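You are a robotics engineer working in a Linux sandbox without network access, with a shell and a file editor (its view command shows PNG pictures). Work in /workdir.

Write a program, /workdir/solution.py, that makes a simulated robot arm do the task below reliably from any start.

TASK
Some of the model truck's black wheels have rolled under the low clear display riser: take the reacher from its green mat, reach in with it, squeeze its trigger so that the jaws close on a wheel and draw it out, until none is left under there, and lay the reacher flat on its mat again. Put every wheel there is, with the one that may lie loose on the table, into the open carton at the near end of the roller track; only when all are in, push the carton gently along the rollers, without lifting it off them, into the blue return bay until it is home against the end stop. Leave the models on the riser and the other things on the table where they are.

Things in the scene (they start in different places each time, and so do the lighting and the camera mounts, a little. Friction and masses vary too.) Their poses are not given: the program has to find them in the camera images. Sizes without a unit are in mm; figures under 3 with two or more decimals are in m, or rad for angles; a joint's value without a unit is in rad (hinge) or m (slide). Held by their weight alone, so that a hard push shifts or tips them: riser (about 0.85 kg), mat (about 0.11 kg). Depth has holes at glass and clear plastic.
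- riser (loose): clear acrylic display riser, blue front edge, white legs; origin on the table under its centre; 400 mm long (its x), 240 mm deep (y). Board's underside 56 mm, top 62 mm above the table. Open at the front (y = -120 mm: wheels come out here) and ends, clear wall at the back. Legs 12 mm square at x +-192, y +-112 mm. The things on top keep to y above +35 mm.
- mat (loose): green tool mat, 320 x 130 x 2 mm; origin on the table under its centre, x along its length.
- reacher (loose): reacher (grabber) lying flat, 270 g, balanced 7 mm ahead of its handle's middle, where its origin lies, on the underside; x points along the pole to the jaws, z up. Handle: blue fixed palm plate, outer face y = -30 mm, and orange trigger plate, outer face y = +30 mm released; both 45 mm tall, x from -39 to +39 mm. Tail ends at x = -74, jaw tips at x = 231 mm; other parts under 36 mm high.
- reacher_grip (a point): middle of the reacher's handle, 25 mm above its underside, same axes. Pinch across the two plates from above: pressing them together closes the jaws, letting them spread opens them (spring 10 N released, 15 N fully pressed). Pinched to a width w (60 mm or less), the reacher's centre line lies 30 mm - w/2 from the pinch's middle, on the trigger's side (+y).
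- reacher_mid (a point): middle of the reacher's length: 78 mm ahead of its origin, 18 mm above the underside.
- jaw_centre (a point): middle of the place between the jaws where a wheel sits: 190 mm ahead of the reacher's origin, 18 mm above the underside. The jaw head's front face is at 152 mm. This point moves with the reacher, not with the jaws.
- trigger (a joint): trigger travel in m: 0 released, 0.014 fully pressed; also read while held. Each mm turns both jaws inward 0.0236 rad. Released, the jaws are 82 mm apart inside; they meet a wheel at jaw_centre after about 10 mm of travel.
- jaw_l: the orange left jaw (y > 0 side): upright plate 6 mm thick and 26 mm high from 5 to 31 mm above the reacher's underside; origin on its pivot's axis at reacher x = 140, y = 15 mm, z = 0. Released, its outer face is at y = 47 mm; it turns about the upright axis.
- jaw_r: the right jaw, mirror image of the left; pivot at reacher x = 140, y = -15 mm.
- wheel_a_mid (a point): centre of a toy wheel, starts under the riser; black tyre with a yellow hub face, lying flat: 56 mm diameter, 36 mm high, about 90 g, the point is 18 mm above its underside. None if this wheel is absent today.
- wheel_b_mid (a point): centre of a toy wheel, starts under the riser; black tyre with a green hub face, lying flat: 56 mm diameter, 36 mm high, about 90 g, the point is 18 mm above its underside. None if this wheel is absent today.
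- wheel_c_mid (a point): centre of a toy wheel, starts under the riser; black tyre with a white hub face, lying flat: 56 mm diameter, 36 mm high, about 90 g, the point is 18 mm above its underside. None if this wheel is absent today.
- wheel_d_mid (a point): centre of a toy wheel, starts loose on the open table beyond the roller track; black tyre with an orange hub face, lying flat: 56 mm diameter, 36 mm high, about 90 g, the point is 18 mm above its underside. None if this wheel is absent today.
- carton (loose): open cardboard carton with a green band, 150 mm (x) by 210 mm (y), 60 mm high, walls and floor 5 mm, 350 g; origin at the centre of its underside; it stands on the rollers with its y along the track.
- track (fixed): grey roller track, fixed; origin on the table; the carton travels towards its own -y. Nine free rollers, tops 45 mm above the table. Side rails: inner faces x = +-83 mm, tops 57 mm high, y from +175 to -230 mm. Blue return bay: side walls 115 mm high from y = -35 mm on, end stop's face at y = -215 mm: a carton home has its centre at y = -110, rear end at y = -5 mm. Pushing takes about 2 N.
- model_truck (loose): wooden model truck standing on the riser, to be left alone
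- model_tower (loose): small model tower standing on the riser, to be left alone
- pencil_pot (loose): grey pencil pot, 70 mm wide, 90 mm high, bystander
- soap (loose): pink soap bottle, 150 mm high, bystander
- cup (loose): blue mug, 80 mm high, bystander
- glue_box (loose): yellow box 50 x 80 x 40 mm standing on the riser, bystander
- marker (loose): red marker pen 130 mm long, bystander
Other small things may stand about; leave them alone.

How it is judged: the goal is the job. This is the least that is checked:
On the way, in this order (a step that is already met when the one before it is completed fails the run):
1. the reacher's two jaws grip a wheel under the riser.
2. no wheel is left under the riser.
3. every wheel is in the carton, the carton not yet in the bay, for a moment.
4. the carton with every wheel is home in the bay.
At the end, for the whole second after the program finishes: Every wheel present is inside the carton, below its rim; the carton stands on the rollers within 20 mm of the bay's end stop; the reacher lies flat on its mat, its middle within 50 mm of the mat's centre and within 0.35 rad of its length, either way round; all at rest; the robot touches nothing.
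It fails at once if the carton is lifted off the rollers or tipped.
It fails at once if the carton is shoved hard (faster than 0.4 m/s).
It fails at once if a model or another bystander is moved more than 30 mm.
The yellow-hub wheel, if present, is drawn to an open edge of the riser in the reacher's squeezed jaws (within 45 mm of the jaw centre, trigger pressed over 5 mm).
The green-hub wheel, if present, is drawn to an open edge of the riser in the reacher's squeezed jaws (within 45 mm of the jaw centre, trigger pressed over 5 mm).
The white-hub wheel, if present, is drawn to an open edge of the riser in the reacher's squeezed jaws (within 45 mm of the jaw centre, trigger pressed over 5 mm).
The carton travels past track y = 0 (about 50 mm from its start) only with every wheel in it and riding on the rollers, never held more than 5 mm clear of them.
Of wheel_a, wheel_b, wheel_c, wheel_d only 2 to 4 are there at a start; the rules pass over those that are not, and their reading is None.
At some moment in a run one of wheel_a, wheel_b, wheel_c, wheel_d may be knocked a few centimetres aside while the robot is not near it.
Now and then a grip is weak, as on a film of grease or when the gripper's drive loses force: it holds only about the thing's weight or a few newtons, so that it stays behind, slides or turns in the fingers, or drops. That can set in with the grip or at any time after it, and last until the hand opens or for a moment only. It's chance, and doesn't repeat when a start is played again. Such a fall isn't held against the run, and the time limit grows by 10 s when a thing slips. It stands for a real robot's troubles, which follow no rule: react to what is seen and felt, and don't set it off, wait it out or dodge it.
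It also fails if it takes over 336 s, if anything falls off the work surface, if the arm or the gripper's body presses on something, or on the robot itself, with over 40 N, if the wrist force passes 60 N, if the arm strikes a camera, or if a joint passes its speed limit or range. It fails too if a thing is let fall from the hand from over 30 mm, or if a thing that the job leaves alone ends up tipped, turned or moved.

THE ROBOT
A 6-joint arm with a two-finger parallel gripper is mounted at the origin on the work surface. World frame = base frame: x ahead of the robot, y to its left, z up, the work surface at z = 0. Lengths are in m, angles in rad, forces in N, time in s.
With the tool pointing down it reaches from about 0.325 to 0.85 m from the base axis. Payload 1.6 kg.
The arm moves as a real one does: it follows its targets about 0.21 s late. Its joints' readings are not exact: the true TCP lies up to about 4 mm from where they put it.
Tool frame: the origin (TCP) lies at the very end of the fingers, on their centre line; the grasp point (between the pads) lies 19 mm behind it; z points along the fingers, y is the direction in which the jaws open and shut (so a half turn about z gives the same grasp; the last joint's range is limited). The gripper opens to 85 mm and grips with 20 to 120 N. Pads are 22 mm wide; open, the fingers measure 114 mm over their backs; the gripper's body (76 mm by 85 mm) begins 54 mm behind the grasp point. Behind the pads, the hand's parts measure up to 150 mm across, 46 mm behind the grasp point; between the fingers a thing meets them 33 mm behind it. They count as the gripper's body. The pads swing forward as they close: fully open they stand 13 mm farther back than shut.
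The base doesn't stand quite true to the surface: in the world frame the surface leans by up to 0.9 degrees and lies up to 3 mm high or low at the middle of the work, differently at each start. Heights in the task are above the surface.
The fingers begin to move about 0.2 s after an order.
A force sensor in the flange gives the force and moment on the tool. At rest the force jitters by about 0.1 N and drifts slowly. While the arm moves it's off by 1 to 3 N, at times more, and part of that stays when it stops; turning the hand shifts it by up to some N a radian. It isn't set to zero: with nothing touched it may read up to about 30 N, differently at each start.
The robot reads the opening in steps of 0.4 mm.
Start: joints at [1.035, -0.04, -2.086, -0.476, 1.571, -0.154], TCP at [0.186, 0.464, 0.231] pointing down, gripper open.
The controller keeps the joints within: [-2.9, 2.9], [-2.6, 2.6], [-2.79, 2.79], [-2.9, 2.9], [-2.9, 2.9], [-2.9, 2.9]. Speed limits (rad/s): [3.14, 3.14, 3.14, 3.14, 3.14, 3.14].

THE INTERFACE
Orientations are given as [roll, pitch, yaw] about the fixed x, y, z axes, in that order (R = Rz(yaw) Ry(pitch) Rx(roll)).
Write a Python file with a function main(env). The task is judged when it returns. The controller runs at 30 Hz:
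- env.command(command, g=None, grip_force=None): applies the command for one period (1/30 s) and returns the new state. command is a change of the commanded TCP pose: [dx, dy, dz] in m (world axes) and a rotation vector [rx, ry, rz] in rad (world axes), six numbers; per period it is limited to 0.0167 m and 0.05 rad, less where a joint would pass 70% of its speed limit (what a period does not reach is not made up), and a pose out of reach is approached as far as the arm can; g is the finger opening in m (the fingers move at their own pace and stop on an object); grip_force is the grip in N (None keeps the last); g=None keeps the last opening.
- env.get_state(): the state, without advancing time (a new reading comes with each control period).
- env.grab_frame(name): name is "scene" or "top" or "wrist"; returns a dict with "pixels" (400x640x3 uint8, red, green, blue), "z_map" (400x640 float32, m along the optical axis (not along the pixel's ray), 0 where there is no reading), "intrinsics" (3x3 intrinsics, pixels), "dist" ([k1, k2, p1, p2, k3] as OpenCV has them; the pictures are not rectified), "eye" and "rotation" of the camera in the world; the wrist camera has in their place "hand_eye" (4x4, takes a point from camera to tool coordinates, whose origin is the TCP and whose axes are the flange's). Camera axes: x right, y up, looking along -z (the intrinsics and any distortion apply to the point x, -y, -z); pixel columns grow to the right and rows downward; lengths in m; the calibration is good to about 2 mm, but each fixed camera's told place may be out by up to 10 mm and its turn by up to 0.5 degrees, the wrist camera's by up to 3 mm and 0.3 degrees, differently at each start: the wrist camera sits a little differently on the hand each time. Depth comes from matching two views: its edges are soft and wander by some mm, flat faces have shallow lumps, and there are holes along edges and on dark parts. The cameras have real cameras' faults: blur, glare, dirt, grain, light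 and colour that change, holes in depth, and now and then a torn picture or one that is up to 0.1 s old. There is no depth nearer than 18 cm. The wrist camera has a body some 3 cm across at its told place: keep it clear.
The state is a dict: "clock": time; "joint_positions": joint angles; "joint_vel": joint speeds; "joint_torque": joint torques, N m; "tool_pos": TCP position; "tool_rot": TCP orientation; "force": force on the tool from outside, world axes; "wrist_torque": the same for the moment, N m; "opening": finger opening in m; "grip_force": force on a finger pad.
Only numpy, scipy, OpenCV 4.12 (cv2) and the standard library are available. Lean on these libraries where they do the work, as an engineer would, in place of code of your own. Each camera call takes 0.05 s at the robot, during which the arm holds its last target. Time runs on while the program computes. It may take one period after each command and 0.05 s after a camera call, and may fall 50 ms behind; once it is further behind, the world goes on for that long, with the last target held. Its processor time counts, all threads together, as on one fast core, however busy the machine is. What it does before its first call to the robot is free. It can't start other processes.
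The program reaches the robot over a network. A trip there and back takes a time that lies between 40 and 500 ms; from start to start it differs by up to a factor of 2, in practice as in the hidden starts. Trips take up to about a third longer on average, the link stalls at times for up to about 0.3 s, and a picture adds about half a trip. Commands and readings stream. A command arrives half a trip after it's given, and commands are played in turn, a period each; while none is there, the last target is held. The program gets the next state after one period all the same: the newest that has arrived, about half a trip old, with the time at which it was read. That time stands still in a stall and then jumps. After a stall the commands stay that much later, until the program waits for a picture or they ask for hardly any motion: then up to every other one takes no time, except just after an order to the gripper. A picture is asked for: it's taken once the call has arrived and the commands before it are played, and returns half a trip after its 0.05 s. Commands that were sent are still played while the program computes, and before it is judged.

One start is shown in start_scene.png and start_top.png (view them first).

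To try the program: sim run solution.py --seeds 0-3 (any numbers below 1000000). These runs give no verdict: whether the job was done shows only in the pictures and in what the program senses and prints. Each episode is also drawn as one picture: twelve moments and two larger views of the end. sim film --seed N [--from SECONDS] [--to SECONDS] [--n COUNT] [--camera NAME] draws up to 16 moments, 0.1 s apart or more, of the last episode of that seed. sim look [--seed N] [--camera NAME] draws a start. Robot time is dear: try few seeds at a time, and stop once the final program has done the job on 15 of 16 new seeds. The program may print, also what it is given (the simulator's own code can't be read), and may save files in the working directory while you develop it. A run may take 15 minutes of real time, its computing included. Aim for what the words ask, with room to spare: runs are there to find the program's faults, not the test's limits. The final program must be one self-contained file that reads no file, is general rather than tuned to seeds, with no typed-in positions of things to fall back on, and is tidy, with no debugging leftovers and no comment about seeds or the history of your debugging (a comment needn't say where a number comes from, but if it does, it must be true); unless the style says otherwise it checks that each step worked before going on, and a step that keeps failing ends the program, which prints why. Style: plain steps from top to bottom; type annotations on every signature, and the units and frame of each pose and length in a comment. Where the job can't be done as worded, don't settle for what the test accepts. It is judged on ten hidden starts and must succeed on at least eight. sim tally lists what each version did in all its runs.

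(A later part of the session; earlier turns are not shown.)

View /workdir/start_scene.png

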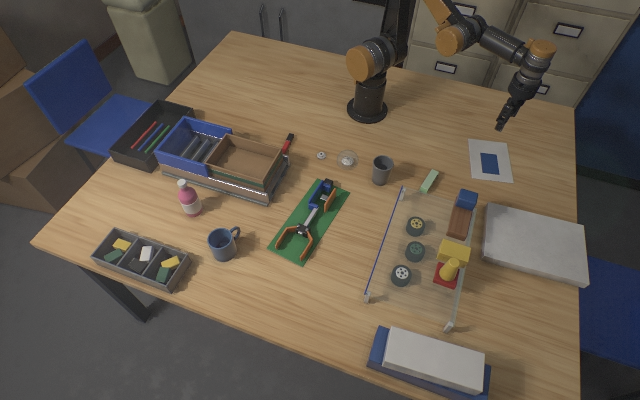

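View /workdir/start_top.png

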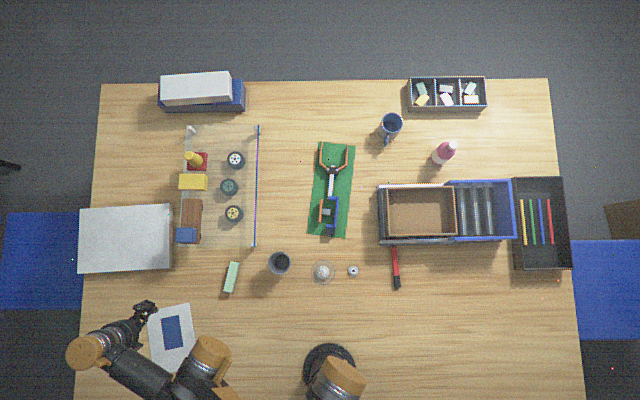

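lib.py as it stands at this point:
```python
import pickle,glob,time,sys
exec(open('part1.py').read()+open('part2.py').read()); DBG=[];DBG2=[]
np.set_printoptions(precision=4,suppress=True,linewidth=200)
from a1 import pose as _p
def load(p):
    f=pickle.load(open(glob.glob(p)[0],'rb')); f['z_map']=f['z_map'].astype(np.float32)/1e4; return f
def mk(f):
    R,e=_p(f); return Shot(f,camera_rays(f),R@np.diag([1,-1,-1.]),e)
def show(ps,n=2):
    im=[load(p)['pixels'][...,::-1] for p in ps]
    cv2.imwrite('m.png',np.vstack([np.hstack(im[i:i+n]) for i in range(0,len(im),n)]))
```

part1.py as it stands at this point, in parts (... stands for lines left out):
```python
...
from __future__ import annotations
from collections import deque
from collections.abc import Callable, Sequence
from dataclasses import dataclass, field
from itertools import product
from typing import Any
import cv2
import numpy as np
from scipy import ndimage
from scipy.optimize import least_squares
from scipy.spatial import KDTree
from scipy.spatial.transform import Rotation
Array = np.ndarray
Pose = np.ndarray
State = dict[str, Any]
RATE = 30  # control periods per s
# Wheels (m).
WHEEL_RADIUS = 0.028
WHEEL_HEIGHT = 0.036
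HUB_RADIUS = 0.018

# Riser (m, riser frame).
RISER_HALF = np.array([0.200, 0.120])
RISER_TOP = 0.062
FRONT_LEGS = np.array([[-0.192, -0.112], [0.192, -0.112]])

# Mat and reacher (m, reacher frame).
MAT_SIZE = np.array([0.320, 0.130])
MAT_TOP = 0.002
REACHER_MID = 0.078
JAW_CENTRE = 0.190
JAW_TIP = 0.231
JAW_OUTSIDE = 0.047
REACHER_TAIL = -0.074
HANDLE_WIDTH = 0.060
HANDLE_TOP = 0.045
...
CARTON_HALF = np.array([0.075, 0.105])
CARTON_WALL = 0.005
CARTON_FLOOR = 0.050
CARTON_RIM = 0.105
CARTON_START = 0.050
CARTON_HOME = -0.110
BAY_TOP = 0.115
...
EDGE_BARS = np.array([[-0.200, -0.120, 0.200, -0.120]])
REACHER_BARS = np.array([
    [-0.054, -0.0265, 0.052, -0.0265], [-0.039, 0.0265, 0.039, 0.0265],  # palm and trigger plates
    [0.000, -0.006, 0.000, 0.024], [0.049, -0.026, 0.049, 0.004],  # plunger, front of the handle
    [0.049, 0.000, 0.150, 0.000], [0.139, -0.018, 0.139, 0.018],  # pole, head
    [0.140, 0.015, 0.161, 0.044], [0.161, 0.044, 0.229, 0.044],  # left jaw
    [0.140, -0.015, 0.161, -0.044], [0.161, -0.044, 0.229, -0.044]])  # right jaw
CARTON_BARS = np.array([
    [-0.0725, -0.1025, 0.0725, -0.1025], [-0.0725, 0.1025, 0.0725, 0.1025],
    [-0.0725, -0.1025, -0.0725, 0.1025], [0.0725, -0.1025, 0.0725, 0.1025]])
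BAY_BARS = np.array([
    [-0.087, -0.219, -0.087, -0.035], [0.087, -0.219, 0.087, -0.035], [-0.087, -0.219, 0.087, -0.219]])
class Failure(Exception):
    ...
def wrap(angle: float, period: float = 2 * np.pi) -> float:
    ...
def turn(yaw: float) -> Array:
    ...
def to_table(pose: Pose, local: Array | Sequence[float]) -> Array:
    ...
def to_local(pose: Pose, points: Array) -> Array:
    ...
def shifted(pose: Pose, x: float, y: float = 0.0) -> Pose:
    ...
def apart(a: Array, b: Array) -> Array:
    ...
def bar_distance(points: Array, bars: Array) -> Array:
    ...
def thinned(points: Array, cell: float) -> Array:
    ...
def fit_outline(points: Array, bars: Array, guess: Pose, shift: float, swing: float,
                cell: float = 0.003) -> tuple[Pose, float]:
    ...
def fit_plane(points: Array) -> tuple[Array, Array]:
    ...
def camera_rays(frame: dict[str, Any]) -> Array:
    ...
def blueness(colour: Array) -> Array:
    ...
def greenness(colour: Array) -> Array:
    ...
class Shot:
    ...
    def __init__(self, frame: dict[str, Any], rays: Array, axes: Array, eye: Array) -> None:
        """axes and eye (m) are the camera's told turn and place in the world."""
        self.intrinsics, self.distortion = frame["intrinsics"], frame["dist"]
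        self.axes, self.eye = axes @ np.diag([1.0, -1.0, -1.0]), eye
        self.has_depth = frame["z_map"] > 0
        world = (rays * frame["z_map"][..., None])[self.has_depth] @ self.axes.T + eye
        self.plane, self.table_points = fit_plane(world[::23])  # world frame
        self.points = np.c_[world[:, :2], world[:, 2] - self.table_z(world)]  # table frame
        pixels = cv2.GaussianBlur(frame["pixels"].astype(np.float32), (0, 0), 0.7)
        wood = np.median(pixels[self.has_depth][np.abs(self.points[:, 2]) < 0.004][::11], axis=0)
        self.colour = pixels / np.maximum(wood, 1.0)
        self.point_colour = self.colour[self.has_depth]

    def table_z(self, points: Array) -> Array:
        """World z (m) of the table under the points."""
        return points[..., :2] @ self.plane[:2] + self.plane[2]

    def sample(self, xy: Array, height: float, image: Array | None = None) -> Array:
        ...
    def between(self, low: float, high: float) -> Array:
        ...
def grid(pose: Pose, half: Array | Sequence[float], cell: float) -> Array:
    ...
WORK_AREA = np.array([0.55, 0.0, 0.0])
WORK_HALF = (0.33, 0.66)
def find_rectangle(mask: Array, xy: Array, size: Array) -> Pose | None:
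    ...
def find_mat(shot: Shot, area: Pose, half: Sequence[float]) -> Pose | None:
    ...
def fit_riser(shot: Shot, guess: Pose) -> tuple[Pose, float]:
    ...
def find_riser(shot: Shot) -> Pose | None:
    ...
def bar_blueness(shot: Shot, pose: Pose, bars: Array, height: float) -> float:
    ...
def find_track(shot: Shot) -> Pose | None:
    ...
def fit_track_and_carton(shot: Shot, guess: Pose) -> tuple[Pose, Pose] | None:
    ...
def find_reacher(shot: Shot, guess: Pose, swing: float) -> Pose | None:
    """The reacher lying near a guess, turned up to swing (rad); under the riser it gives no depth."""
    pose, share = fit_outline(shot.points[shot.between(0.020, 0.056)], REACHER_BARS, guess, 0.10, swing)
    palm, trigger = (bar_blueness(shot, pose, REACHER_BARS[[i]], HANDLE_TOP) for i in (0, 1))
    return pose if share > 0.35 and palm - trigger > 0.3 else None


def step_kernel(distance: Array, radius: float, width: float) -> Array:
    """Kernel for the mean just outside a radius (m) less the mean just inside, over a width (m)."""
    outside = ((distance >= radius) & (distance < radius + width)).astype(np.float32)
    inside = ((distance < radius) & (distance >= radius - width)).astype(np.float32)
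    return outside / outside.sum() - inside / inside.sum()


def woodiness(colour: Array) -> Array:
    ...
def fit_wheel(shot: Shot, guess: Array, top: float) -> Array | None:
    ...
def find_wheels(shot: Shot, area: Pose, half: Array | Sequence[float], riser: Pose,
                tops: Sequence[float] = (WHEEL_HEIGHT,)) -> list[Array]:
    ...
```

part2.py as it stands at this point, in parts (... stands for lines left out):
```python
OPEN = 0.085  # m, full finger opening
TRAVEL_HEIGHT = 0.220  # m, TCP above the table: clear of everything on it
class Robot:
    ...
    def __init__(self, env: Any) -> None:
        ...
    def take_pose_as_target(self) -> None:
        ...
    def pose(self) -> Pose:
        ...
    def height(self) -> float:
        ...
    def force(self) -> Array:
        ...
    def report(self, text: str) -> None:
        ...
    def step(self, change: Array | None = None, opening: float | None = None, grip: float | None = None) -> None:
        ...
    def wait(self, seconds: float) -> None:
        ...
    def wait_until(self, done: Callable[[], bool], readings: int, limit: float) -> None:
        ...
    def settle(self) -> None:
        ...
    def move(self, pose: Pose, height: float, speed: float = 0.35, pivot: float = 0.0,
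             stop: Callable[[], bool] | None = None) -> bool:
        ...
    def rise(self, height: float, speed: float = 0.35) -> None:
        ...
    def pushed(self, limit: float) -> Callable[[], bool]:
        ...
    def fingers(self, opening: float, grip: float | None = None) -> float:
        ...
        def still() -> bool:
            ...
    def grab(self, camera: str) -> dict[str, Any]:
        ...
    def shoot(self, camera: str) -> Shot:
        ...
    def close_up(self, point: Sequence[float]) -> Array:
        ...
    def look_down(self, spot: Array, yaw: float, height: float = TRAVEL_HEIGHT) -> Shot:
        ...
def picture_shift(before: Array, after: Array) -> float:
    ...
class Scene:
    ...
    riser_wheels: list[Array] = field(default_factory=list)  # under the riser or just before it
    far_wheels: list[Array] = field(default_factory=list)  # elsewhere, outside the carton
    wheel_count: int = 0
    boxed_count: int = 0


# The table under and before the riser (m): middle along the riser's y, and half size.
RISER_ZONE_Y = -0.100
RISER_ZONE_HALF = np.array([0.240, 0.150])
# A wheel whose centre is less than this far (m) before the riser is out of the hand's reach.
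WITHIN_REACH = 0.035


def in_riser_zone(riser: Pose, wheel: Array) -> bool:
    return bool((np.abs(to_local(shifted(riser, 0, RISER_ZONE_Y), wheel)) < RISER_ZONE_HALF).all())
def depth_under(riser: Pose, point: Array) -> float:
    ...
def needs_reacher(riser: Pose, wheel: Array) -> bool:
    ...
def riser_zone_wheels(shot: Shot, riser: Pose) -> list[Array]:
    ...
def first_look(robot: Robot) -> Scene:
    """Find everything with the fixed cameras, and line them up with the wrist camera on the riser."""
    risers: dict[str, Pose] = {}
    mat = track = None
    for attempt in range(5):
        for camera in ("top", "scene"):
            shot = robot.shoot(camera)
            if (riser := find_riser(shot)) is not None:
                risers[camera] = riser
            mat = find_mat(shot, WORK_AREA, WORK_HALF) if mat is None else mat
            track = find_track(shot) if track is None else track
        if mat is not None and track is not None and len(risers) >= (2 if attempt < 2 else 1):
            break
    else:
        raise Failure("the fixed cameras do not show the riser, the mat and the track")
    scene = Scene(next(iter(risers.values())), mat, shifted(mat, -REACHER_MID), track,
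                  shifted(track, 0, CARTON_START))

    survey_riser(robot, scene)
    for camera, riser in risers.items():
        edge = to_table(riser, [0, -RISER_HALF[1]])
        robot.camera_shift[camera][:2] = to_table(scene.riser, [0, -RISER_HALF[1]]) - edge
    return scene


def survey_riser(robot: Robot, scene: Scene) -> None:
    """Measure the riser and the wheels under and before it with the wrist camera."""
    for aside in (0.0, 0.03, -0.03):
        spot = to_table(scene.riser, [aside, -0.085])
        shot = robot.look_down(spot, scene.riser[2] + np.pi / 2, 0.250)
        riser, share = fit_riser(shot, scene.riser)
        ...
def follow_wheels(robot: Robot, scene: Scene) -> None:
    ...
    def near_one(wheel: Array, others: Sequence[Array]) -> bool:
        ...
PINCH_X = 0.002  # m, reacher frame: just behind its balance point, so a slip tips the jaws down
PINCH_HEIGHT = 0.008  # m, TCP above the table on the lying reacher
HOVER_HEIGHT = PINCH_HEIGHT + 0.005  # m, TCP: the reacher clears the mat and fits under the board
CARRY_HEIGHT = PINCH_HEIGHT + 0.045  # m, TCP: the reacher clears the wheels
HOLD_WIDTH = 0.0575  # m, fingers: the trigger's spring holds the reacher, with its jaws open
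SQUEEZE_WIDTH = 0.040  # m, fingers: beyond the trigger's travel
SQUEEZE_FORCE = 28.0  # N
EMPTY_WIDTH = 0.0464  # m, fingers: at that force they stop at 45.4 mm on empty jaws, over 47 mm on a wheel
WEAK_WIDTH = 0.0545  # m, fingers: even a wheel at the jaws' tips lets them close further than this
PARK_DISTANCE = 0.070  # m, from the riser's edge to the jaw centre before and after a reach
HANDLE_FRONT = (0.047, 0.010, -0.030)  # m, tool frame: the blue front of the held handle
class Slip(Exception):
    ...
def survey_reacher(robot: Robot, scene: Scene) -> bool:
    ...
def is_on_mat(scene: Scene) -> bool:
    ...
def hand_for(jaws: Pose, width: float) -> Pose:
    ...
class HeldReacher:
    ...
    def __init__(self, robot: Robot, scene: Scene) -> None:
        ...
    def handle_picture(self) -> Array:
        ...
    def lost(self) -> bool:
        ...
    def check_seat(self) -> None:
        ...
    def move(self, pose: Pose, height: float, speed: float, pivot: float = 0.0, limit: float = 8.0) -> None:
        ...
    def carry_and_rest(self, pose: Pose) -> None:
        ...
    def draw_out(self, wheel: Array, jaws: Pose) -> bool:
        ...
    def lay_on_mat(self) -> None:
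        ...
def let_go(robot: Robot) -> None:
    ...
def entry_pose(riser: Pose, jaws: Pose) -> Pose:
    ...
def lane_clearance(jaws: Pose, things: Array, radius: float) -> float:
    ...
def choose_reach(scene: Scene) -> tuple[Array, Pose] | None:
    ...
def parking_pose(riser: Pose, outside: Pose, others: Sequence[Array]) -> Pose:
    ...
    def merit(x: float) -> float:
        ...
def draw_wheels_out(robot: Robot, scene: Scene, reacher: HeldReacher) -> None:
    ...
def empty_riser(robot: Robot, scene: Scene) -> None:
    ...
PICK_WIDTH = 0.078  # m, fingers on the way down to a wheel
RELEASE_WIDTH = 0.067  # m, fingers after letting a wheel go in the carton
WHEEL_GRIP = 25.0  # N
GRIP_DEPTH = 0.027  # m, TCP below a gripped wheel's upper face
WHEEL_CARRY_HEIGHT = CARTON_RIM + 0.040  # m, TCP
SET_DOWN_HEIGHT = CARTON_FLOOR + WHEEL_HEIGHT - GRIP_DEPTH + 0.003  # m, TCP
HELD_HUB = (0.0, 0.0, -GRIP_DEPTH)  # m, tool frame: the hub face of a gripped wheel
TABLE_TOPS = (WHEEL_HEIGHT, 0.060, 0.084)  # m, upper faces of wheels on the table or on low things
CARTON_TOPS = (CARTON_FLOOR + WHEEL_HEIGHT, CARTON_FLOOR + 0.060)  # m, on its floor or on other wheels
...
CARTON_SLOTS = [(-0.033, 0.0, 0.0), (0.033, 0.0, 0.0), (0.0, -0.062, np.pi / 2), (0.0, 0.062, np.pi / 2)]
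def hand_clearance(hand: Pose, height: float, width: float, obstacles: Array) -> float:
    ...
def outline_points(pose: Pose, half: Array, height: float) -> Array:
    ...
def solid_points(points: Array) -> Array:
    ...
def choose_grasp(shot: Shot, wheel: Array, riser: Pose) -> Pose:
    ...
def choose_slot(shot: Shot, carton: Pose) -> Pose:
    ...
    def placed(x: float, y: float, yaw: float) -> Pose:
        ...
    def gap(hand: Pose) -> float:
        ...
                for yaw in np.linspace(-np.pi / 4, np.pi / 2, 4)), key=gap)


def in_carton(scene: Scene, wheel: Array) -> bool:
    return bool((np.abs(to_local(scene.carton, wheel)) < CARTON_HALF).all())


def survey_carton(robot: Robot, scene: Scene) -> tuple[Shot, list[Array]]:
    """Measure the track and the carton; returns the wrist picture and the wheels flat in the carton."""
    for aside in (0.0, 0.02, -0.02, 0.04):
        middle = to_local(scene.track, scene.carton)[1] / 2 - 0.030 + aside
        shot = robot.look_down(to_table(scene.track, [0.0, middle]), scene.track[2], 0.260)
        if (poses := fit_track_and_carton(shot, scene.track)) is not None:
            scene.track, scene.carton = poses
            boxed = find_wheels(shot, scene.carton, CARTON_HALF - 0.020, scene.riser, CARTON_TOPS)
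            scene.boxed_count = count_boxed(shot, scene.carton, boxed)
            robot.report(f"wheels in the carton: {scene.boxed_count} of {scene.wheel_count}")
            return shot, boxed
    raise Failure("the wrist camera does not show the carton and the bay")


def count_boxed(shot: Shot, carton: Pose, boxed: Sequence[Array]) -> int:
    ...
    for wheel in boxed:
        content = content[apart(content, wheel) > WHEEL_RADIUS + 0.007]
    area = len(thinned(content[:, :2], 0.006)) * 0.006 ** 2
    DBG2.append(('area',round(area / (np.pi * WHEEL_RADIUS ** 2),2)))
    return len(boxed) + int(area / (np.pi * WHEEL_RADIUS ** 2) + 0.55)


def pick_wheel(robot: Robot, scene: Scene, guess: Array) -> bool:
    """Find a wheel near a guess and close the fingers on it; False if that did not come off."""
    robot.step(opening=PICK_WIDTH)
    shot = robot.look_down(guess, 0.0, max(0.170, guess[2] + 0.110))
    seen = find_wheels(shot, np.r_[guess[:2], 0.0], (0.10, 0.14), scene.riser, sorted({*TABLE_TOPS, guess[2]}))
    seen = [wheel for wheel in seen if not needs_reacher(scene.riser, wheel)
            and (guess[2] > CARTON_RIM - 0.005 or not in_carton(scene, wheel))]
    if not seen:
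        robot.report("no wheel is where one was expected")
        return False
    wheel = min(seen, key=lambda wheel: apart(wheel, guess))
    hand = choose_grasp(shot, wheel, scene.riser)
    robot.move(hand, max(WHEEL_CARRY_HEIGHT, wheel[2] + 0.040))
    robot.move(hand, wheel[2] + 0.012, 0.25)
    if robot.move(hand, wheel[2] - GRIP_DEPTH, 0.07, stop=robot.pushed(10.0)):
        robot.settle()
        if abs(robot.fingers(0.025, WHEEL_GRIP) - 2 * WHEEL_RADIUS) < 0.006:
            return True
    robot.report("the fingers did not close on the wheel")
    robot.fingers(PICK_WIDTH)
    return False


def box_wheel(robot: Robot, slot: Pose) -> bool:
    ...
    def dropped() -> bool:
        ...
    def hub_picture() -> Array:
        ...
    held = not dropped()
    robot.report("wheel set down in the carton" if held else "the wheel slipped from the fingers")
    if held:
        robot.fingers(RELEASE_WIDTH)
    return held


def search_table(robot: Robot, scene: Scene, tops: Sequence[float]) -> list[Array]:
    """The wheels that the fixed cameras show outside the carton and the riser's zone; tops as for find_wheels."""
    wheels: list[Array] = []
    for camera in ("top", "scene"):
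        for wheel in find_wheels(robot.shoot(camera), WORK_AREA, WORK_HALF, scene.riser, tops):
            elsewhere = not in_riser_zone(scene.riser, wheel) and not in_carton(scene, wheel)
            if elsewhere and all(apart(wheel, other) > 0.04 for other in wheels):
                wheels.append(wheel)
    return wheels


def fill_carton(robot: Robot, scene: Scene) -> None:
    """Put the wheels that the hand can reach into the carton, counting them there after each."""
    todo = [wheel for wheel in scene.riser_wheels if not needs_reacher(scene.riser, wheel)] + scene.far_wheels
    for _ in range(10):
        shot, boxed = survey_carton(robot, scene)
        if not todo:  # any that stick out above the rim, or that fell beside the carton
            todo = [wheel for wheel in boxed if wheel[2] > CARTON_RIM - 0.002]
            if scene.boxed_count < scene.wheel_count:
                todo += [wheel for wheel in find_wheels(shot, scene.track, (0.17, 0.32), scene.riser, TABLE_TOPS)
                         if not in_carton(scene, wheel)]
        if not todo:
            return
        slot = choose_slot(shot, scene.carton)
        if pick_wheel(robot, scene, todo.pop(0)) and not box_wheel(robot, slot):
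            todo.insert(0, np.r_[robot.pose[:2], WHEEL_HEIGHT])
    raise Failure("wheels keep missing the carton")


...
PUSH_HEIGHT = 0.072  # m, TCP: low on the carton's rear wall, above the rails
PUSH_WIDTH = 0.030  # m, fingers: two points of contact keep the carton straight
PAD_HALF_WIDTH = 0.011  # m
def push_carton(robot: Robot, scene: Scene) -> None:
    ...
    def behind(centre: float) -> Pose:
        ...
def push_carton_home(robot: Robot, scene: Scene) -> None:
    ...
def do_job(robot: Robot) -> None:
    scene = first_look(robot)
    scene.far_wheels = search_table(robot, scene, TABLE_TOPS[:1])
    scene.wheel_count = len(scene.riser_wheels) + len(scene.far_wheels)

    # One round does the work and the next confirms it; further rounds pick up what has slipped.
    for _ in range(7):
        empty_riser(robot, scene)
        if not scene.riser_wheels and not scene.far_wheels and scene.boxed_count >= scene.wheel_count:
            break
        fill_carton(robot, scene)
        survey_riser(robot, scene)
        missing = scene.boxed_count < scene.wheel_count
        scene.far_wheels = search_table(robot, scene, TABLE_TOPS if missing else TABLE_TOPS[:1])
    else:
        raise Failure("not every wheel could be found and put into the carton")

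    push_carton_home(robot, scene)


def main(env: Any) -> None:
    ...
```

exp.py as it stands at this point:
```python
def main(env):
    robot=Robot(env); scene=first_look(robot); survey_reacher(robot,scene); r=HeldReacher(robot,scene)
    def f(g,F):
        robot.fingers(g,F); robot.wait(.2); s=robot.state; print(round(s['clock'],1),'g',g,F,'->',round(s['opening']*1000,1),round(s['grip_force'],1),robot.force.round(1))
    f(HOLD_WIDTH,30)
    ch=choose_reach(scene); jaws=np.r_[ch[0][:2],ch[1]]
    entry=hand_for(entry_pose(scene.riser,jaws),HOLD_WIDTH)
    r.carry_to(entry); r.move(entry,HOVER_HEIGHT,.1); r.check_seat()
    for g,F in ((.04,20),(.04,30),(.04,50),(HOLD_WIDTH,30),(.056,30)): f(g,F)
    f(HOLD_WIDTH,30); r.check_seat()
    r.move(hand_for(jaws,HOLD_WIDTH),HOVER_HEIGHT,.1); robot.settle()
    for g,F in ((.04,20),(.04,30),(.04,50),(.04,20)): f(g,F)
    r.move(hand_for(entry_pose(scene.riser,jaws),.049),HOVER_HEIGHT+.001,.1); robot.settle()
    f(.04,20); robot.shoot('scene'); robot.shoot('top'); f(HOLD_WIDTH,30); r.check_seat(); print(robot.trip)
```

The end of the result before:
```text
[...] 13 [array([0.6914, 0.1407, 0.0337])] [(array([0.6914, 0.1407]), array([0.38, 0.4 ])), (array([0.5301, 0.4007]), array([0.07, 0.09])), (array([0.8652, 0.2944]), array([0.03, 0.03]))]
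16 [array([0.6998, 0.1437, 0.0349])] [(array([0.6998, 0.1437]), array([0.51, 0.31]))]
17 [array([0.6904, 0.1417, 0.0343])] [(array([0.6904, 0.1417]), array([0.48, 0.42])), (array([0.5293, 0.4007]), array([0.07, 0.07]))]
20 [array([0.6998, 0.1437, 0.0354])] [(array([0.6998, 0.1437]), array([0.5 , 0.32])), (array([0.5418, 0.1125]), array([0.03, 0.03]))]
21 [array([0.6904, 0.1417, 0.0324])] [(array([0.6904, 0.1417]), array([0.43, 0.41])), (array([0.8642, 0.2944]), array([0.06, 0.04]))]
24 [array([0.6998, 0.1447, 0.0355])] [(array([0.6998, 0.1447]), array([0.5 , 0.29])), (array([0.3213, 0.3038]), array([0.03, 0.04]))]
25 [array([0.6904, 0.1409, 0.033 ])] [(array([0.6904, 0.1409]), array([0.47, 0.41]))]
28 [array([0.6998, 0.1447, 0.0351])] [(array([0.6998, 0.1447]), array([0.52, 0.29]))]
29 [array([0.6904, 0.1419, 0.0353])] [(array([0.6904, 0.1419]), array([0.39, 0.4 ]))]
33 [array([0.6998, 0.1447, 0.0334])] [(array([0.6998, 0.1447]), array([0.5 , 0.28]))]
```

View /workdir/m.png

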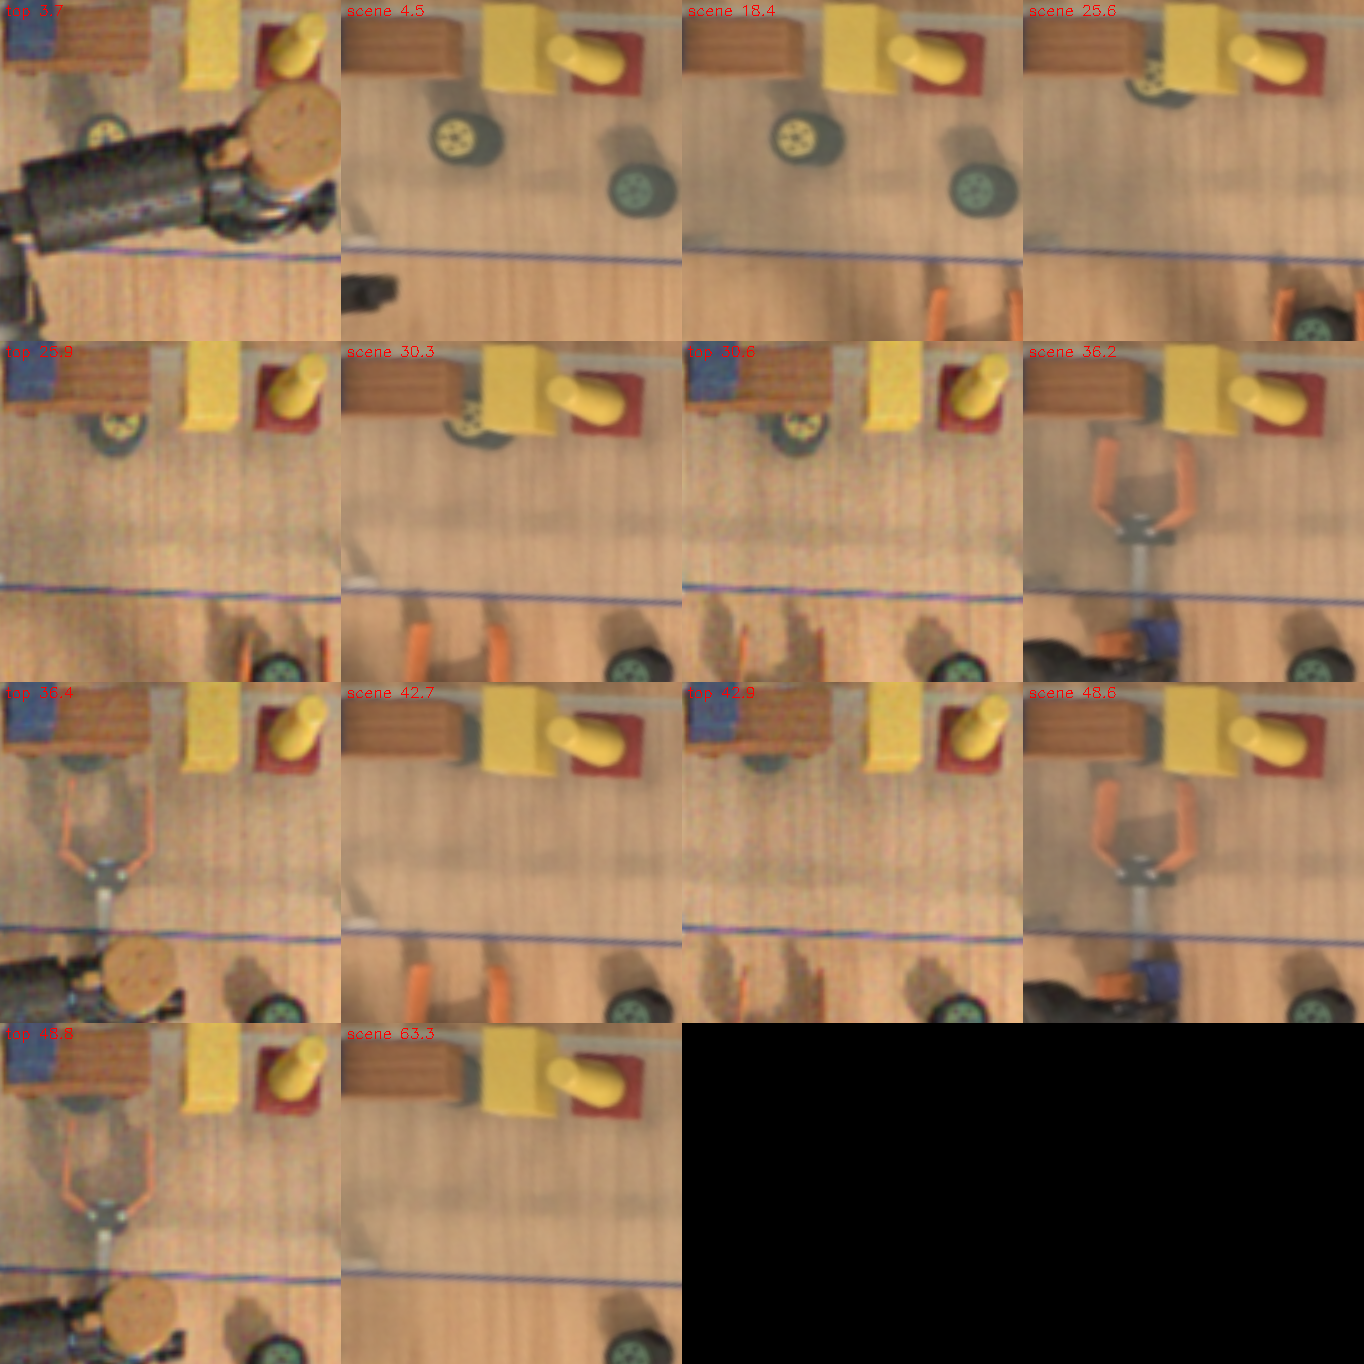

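```bash
cd /workdir; python3 - <<'E'
s=open('part1.py').read()
a=s.index('def step_kernel')
s=s[:a]+'''def edge_score(image: Array, distance: Array, radius: float, width: float) -> Array:
    """For each placing of a patch on the image, the mean rise of the image across a contour.

    The contour is where the patch of distances equals radius (m), give or take width (m).
    NaN in the image counts as no edge.
    """
    weight = np.maximum(1 - np.abs(distance - radius) / width, 0)
    normal = np.array(np.gradient(distance))
    cell = np.median(np.hypot(*normal))
    kernels = normal * weight * width / (weight.sum() * cell ** 2)
    return sum(cv2.matchTemplate(np.nan_to_num(slope), kernel.astype(np.float32), cv2.TM_CCORR)
               for slope, kernel in zip(np.gradient(image), kernels))


def woodiness(colour: Array) -> Array:
    """High on wood and cardboard, even in shade; low on a black tyre, even behind acrylic."""
    return 2 * np.log(colour[..., 0] + 0.1) - np.log(colour[..., 2] + 0.1)


def open_view(shot: Shot, xy: Array, top: float, riser: Pose) -> Array:
    """Colours at a grid of table x, y and height top (m); NaN where the riser's models may hide them."""
    colour = shot.sample(xy, top)
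    on_board = to_local(riser, xy + (shot.eye[:2] - xy) * (RISER_TOP - top) / (shot.eye[2] - top))
    colour[(on_board[..., 1] > MODELS_FROM) & (np.abs(on_board[..., 0]) < RISER_HALF[0] + 0.05)] = np.nan
    return colour


def sector_means(image: Array, where: Array, sector: Array) -> Array:
    """The image's mean over a ring in each of 12 sectors; NaN for a sector that is partly hidden."""
    return np.bincount(sector[where], image[where], 12) / np.bincount(sector[where], minlength=12)


def fit_wheel(shot: Shot, guess: Array, top: float, riser: Pose) -> Array | None:
    """Table x, y (m) of a wheel near a guess with its upper face at height top (m), or None."""
    cell, width = 0.001, 0.005
    xy = grid(np.r_[guess, 0.0], (0.086, 0.086), cell)
    colour = open_view(shot, xy, top, riser)
    wood, light = woodiness(colour), np.log(colour[..., :2].max(-1) + 0.1)
    # On the plane of its upper face, the tyre's side shows as a smear towards the camera.
    smear = (shot.eye[:2] - guess) * (WHEEL_HEIGHT - 0.004) / (shot.eye[2] - top + WHEEL_HEIGHT)
    around = grid(np.zeros(3), (0.066, 0.066), cell)
    radius = np.linalg.norm(around, axis=-1)
    outline = bar_distance(around.reshape(-1, 2), np.r_[0, 0, smear + 1e-6][None]).reshape(radius.shape)
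    score = edge_score(wood, outline, WHEEL_RADIUS, width) - 2 * edge_score(light, radius, HUB_RADIUS, width)
    column, row = cv2.minMaxLoc(score)[3]
    patch = np.s_[row:row + len(radius), column:column + len(radius)]
    sector = (np.arctan2(around[..., 1], around[..., 0]) % (2 * np.pi) * 12 / (2 * np.pi)).astype(int) % 12

    def ring(image: Array, distance: Array, inner: float) -> Array:
        means = sector_means(image[patch], (distance >= inner) & (distance < inner + width), sector)
        return means

    def least(values: Array, default: float) -> float:
        """What three quarters of the sectors in view reach."""
        values = values[np.isfinite(values)]
        return float(np.percentile(values, 25)) if len(values) >= 3 else default

    rims = ring(wood, outline, WHEEL_RADIUS) - ring(wood, outline, WHEEL_RADIUS - width)
    rim = least(rims, -1)
    hub = least(ring(light, radius, HUB_RADIUS - width) - ring(light, radius, HUB_RADIUS), np.nan)
    chroma = np.log((colour[..., 2] + 0.1) / (colour[..., 0] + 0.1))
    dark = -least(-ring(colour[..., 0], radius, 0.021), -9)
    grey = least(ring(chroma, outline, 0.021) - ring(chroma, outline, 0.031), -1)
    deep = least(ring(wood, outline, 0.031) - ring(wood, outline, 0.021), -1)
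    centre = xy[patch][len(radius) // 2, len(radius) // 2]
    DBG.append((centre, top, rim, hub, dark, grey, deep, np.isfinite(rims).sum(), colour[patch]))
    return centre if rim > 0.03 and not hub < 0.03 else None


def find_wheels(shot: Shot, area: Pose, half: Array | Sequence[float], riser: Pose,
                tops: Sequence[float] = (WHEEL_HEIGHT,)) -> list[Array]:
    """Wheels within +-half (m) of the area's frame whose upper faces are near one of the tops.

    Each is [x, y, height of its upper face] (m, table frame). Depth must bear the height out,
    except under the riser, where there is none.
    """
    xy = grid(area, np.add(half, 0.060), 0.003)
    radius = np.linalg.norm(grid(np.zeros(3), (0.042, 0.042), 0.003), axis=-1)
    margin = len(radius) // 2
    nearby = shot.points[(np.abs(to_local(area, shot.points)) < np.add(half, 0.04)).all(1)]
    wheels: list[Array] = []
    for top in tops:
        score = edge_score(woodiness(open_view(shot, xy, top, riser)), radius, WHEEL_RADIUS, 0.012)
        peaks = (score == ndimage.maximum_filter(score, 11)) & (score > 0.05)
        level = nearby[np.abs(nearby[:, 2] - top) < 0.014]
        for guess in xy[margin:-margin, margin:-margin][peaks][np.argsort(-score[peaks])]:
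            covered = bool((np.abs(to_local(riser, guess)) < RISER_HALF + 0.02).all()) and top == WHEEL_HEIGHT
            if not covered and (apart(level, guess) < 0.025).sum() < 20:
                continue
            centre = fit_wheel(shot, guess, top, riser)
            DBG[-1] += (covered,)
            if centre is None or (np.abs(to_local(area, centre)) > half).any():
                continue
            face = nearby[apart(nearby, centre) < HUB_RADIUS, 2]
            face = np.array([top]) if covered or len(face) < 10 else face
            low, height, high = np.percentile(face, [15, 50, 85])
            if abs(height - top) < 0.014 and high - low < 0.016 and all(apart(centre, w) > 0.035 for w in wheels):
                wheels.append(np.r_[centre, height]); DBG[-1] += (1,)
    return wheels
'''
s=s.replace("RISER_TOP = 0.062\n","RISER_TOP = 0.062\nMODELS_FROM = 0.031  # the things on top stand beyond this y\n")
open('part1.py','w').write(s)
E
cat > t5.py <<'E'
from lib import *
from multiprocessing import Pool
cv2.setNumThreads(1)
def run(d):
    out=[]; fs=sorted(glob.glob(d+'/[0-9]*')); F=[load(p) for p in fs]
    rs={n:find_riser(mk(F[i])) for i,n in ((0,'top'),(1,'scene'))}; tr=find_track(mk(F[0]))
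    w=[f for f in F if 'survey_riser' in f['who']][0]; riser=fit_riser(mk(w),rs['top'])[0]
    for p,f in list(zip(fs,F))[:56]:
        if f['who'][0]=='close_up' or 'survey_reacher' in f['who']: continue
        if f['name']!='wrist': f['eye']=f['eye']+np.r_[to_table(riser,[0,-.12])-to_table(rs[f['name']],[0,-.12]),0]
        s=mk(f); DBG.clear()
        if 'search_table' in f['who']: find_wheels(s,WORK_AREA,WORK_HALF,riser)
        elif 'survey_carton' in f['who']:
            t,c=fit_track_and_carton(s,tr); find_wheels(s,c,CARTON_HALF-.02,riser,CARTON_TOPS)
        elif 'pick_wheel' in f['who']: find_wheels(s,np.r_[s.eye[:2],0],(.1,.14),riser,TABLE_TOPS)
        else: riser_zone_wheels(s,riser)
        out+=[(p,)+x for x in DBG if len(x)>10]
    return out
if __name__=='__main__':
    o=sum(Pool(4).map(run,sorted(glob.glob('d/r[0-9]*'))),[])
    pickle.dump(o,open('cands.pkl','wb')); print(len(o))
E
cat > t6.py <<'E'
import pickle,cv2,numpy as np
o=pickle.load(open('cands.pkl','rb'))
o.sort(key=lambda x:x[7])
T=[]
for x in o[:130]:
    im=(np.nan_to_num(x[9])[::-1,:,::-1]*[100,140,180]).clip(0,255).astype('uint8').copy()
    cv2.putText(im,'r%.2f h%.2f n%d'%(x[3],x[4],x[8]),(1,10),0,.36,(255,255,255)); cv2.putText(im,'k%.2f g%.2f d%.2f'%x[5:8],(1,128),0,.36,(255,255,255)); cv2.putText(im,x[0][3:6]+x[0].split('/')[2][:5]+'C'*x[10],(1,116),0,.36,(0,255,255)); T.append(im)
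T+=[T[0]*0]*(-len(T)%10)
cv2.imwrite('m.png',np.vstack([np.hstack(T[i:i+10]) for i in range(0,len(T),10)]))
E
OMP_NUM_THREADS=1 python3 t5.py && python3 t6.py
```

View /workdir/m.png

```text
189
```

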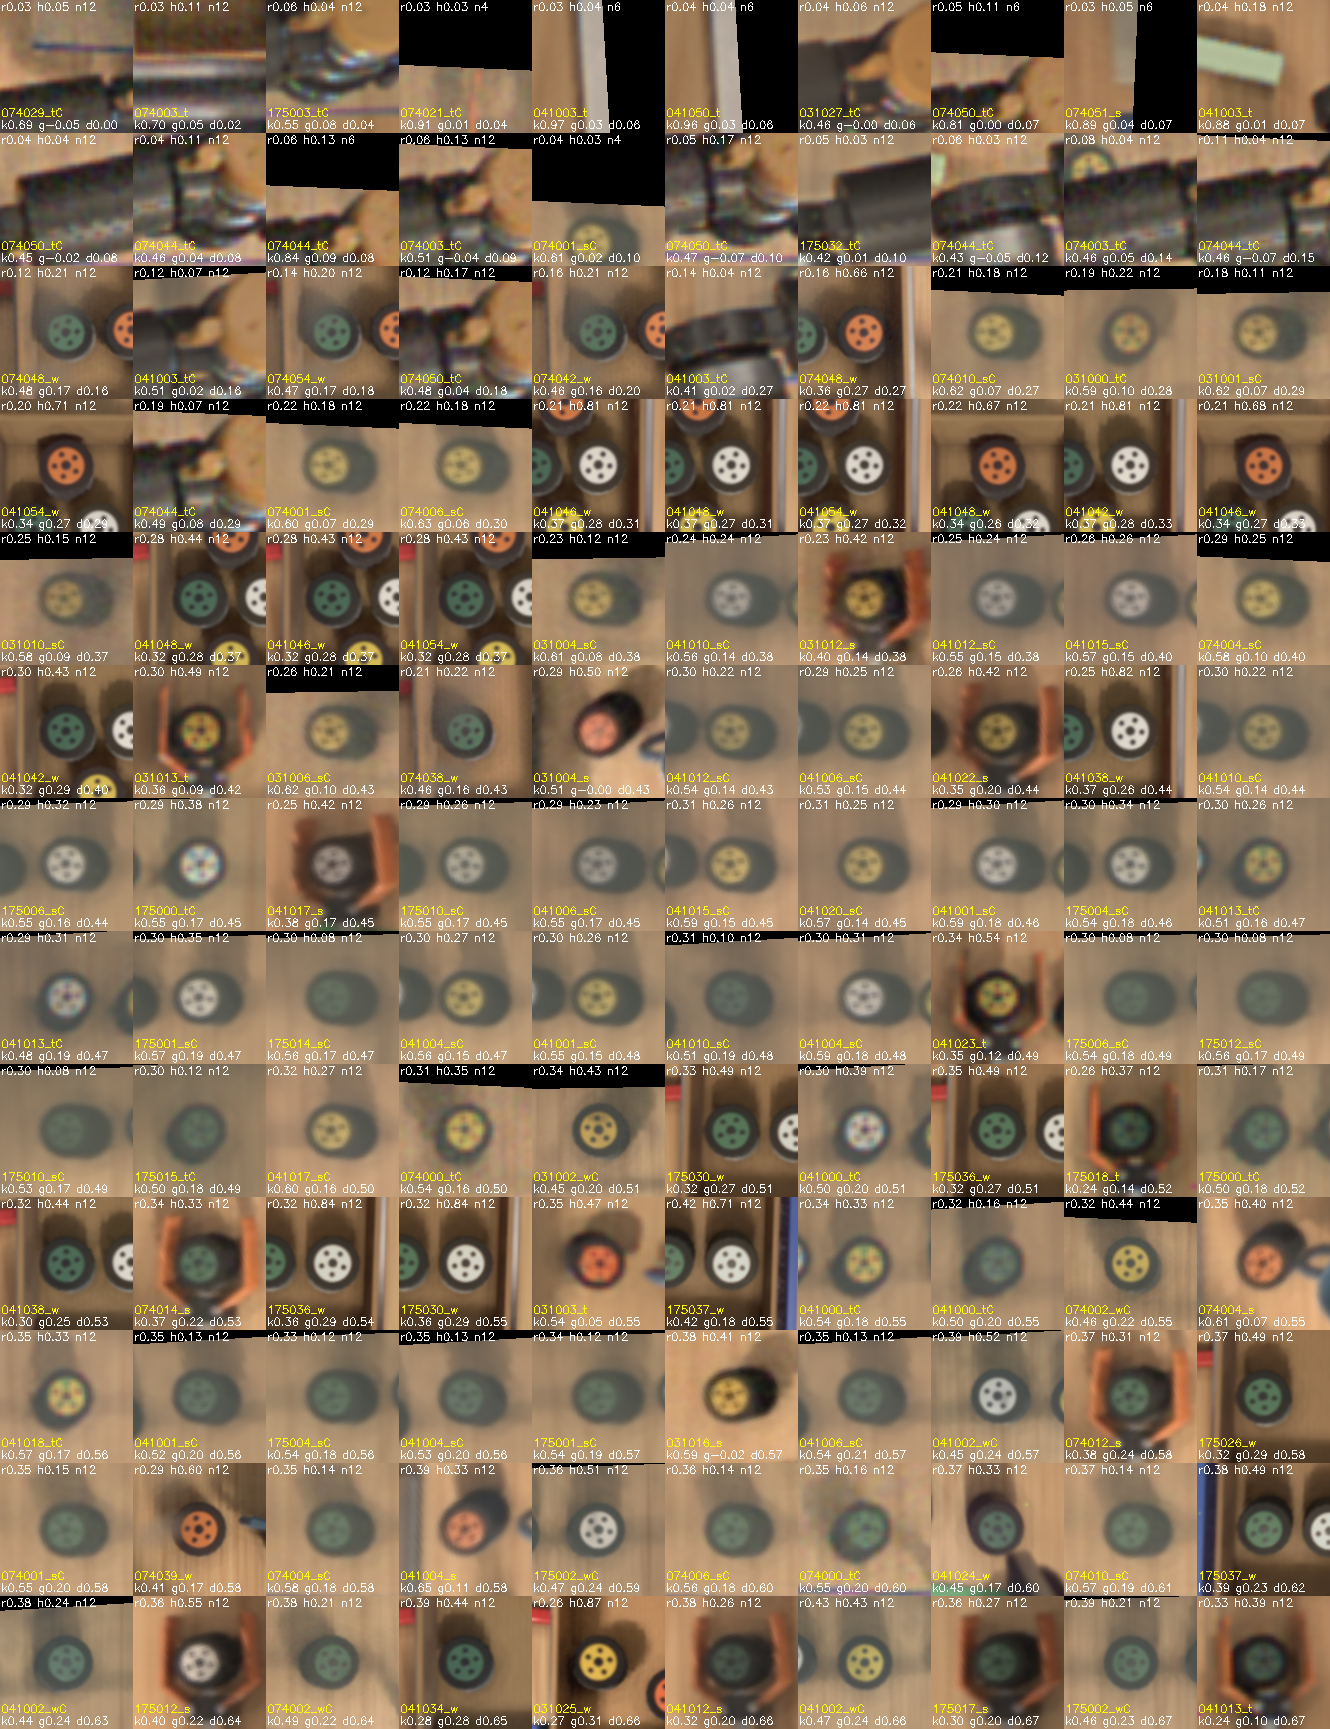

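```bash
cd /workdir; python3 - <<'E'
s=open('part1.py').read()
def rep(a,b):
    global s
    assert s.count(a)==1,(a,s.count(a)); s=s.replace(a,b)
rep('''        self.point_colour = self.colour[self.has_depth]
''','''        self.point_colour = self.colour[self.has_depth]
        arm = np.zeros(self.has_depth.shape, np.uint8)
        arm[self.has_depth] = self.points[:, 2] > 0.180
        self.arm = cv2.dilate(cv2.medianBlur(arm, 3), np.ones((7, 7), np.uint8)).astype(np.float32)
        if "hand_eye" in frame:
            self.arm[round(0.61 * len(arm)):] = 1  # the fingers fill the lower part of a wrist picture
''')
rep('''NaN where the riser's models may hide them."""
    colour = shot.sample(xy, top)
''','''NaN where the arm or the models may hide them."""
    colour = shot.sample(xy, top)
    colour[shot.sample(xy, top, shot.arm) > 0] = np.nan
''')
a=s.index("def sector_means"); b=s.index("def fit_wheel")
s=s[:a]+s[b:]
a=s.index("    sector = (np.arctan2"); b=s.index("def find_wheels")
s=s[:a]+'''    sector = (np.arctan2(around[..., 1], around[..., 0]) % (2 * np.pi) * 16 / (2 * np.pi)).astype(int) % 16

    def rise(image: Array, distance: Array, edge: float) -> float:
        """The rise across an edge (m) that three quarters of its sectors in view reach; NaN if too few."""
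        inner, outer = (np.bincount(sector[ring], image[patch][ring], 16) / np.bincount(sector[ring], minlength=16)
                        for ring in (np.abs(distance - edge - side) <= width / 2 for side in (-width / 2, width / 2)))
        rises = (outer - inner)[np.isfinite(outer - inner)]
        return float(np.percentile(rises, 25)) if len(rises) >= 3 else np.nan

    # The tyre's outline must show, and the hub's too unless it is hidden.
    rim, hub = rise(wood, outline, WHEEL_RADIUS), rise(-light, radius, HUB_RADIUS)
    centre = xy[patch][len(radius) // 2, len(radius) // 2]
    DBG.append((centre, top, rim, hub, 0, 0, rim, 0, colour[patch]))
    return centre if rim > 0.09 and (hub > 0.04 or (np.isnan(hub) and rim > 0.15)) else None


'''+s[b:]
open('part1.py','w').write(s)
s=open('part2.py').read()
rep("RISER_ZONE_Y = -0.100","RISER_ZONE_Y = -0.080"); rep("np.array([0.240, 0.150])","np.array([0.240, 0.160])")
open('part2.py','w').write(s)
E
sed -i 's/if len(x)>10/if len(x)>9/; s/\[:56\]/[:50]/' t5.py
sed -i "s/^o.sort.*/o=[x for x in o if x[3]>0.05]; o.sort(key=lambda x:x[3]); o=[x for x in o if len(x)>11][:50]+[x for x in o if len(x)<=11][::-1][:50]/; s/cv2.putText(im,'k.*255,255,255)); cv2/cv2.putText(im,'%.3f %.3f %s'%(*x[1],'OK'*(len(x)>11)),(1,128),0,.36,(255,255,255)); cv2/" t6.py
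OMP_NUM_THREADS=1 python3 t5.py && python3 t6.py
```

View /workdir/m.png

```text
2894
```

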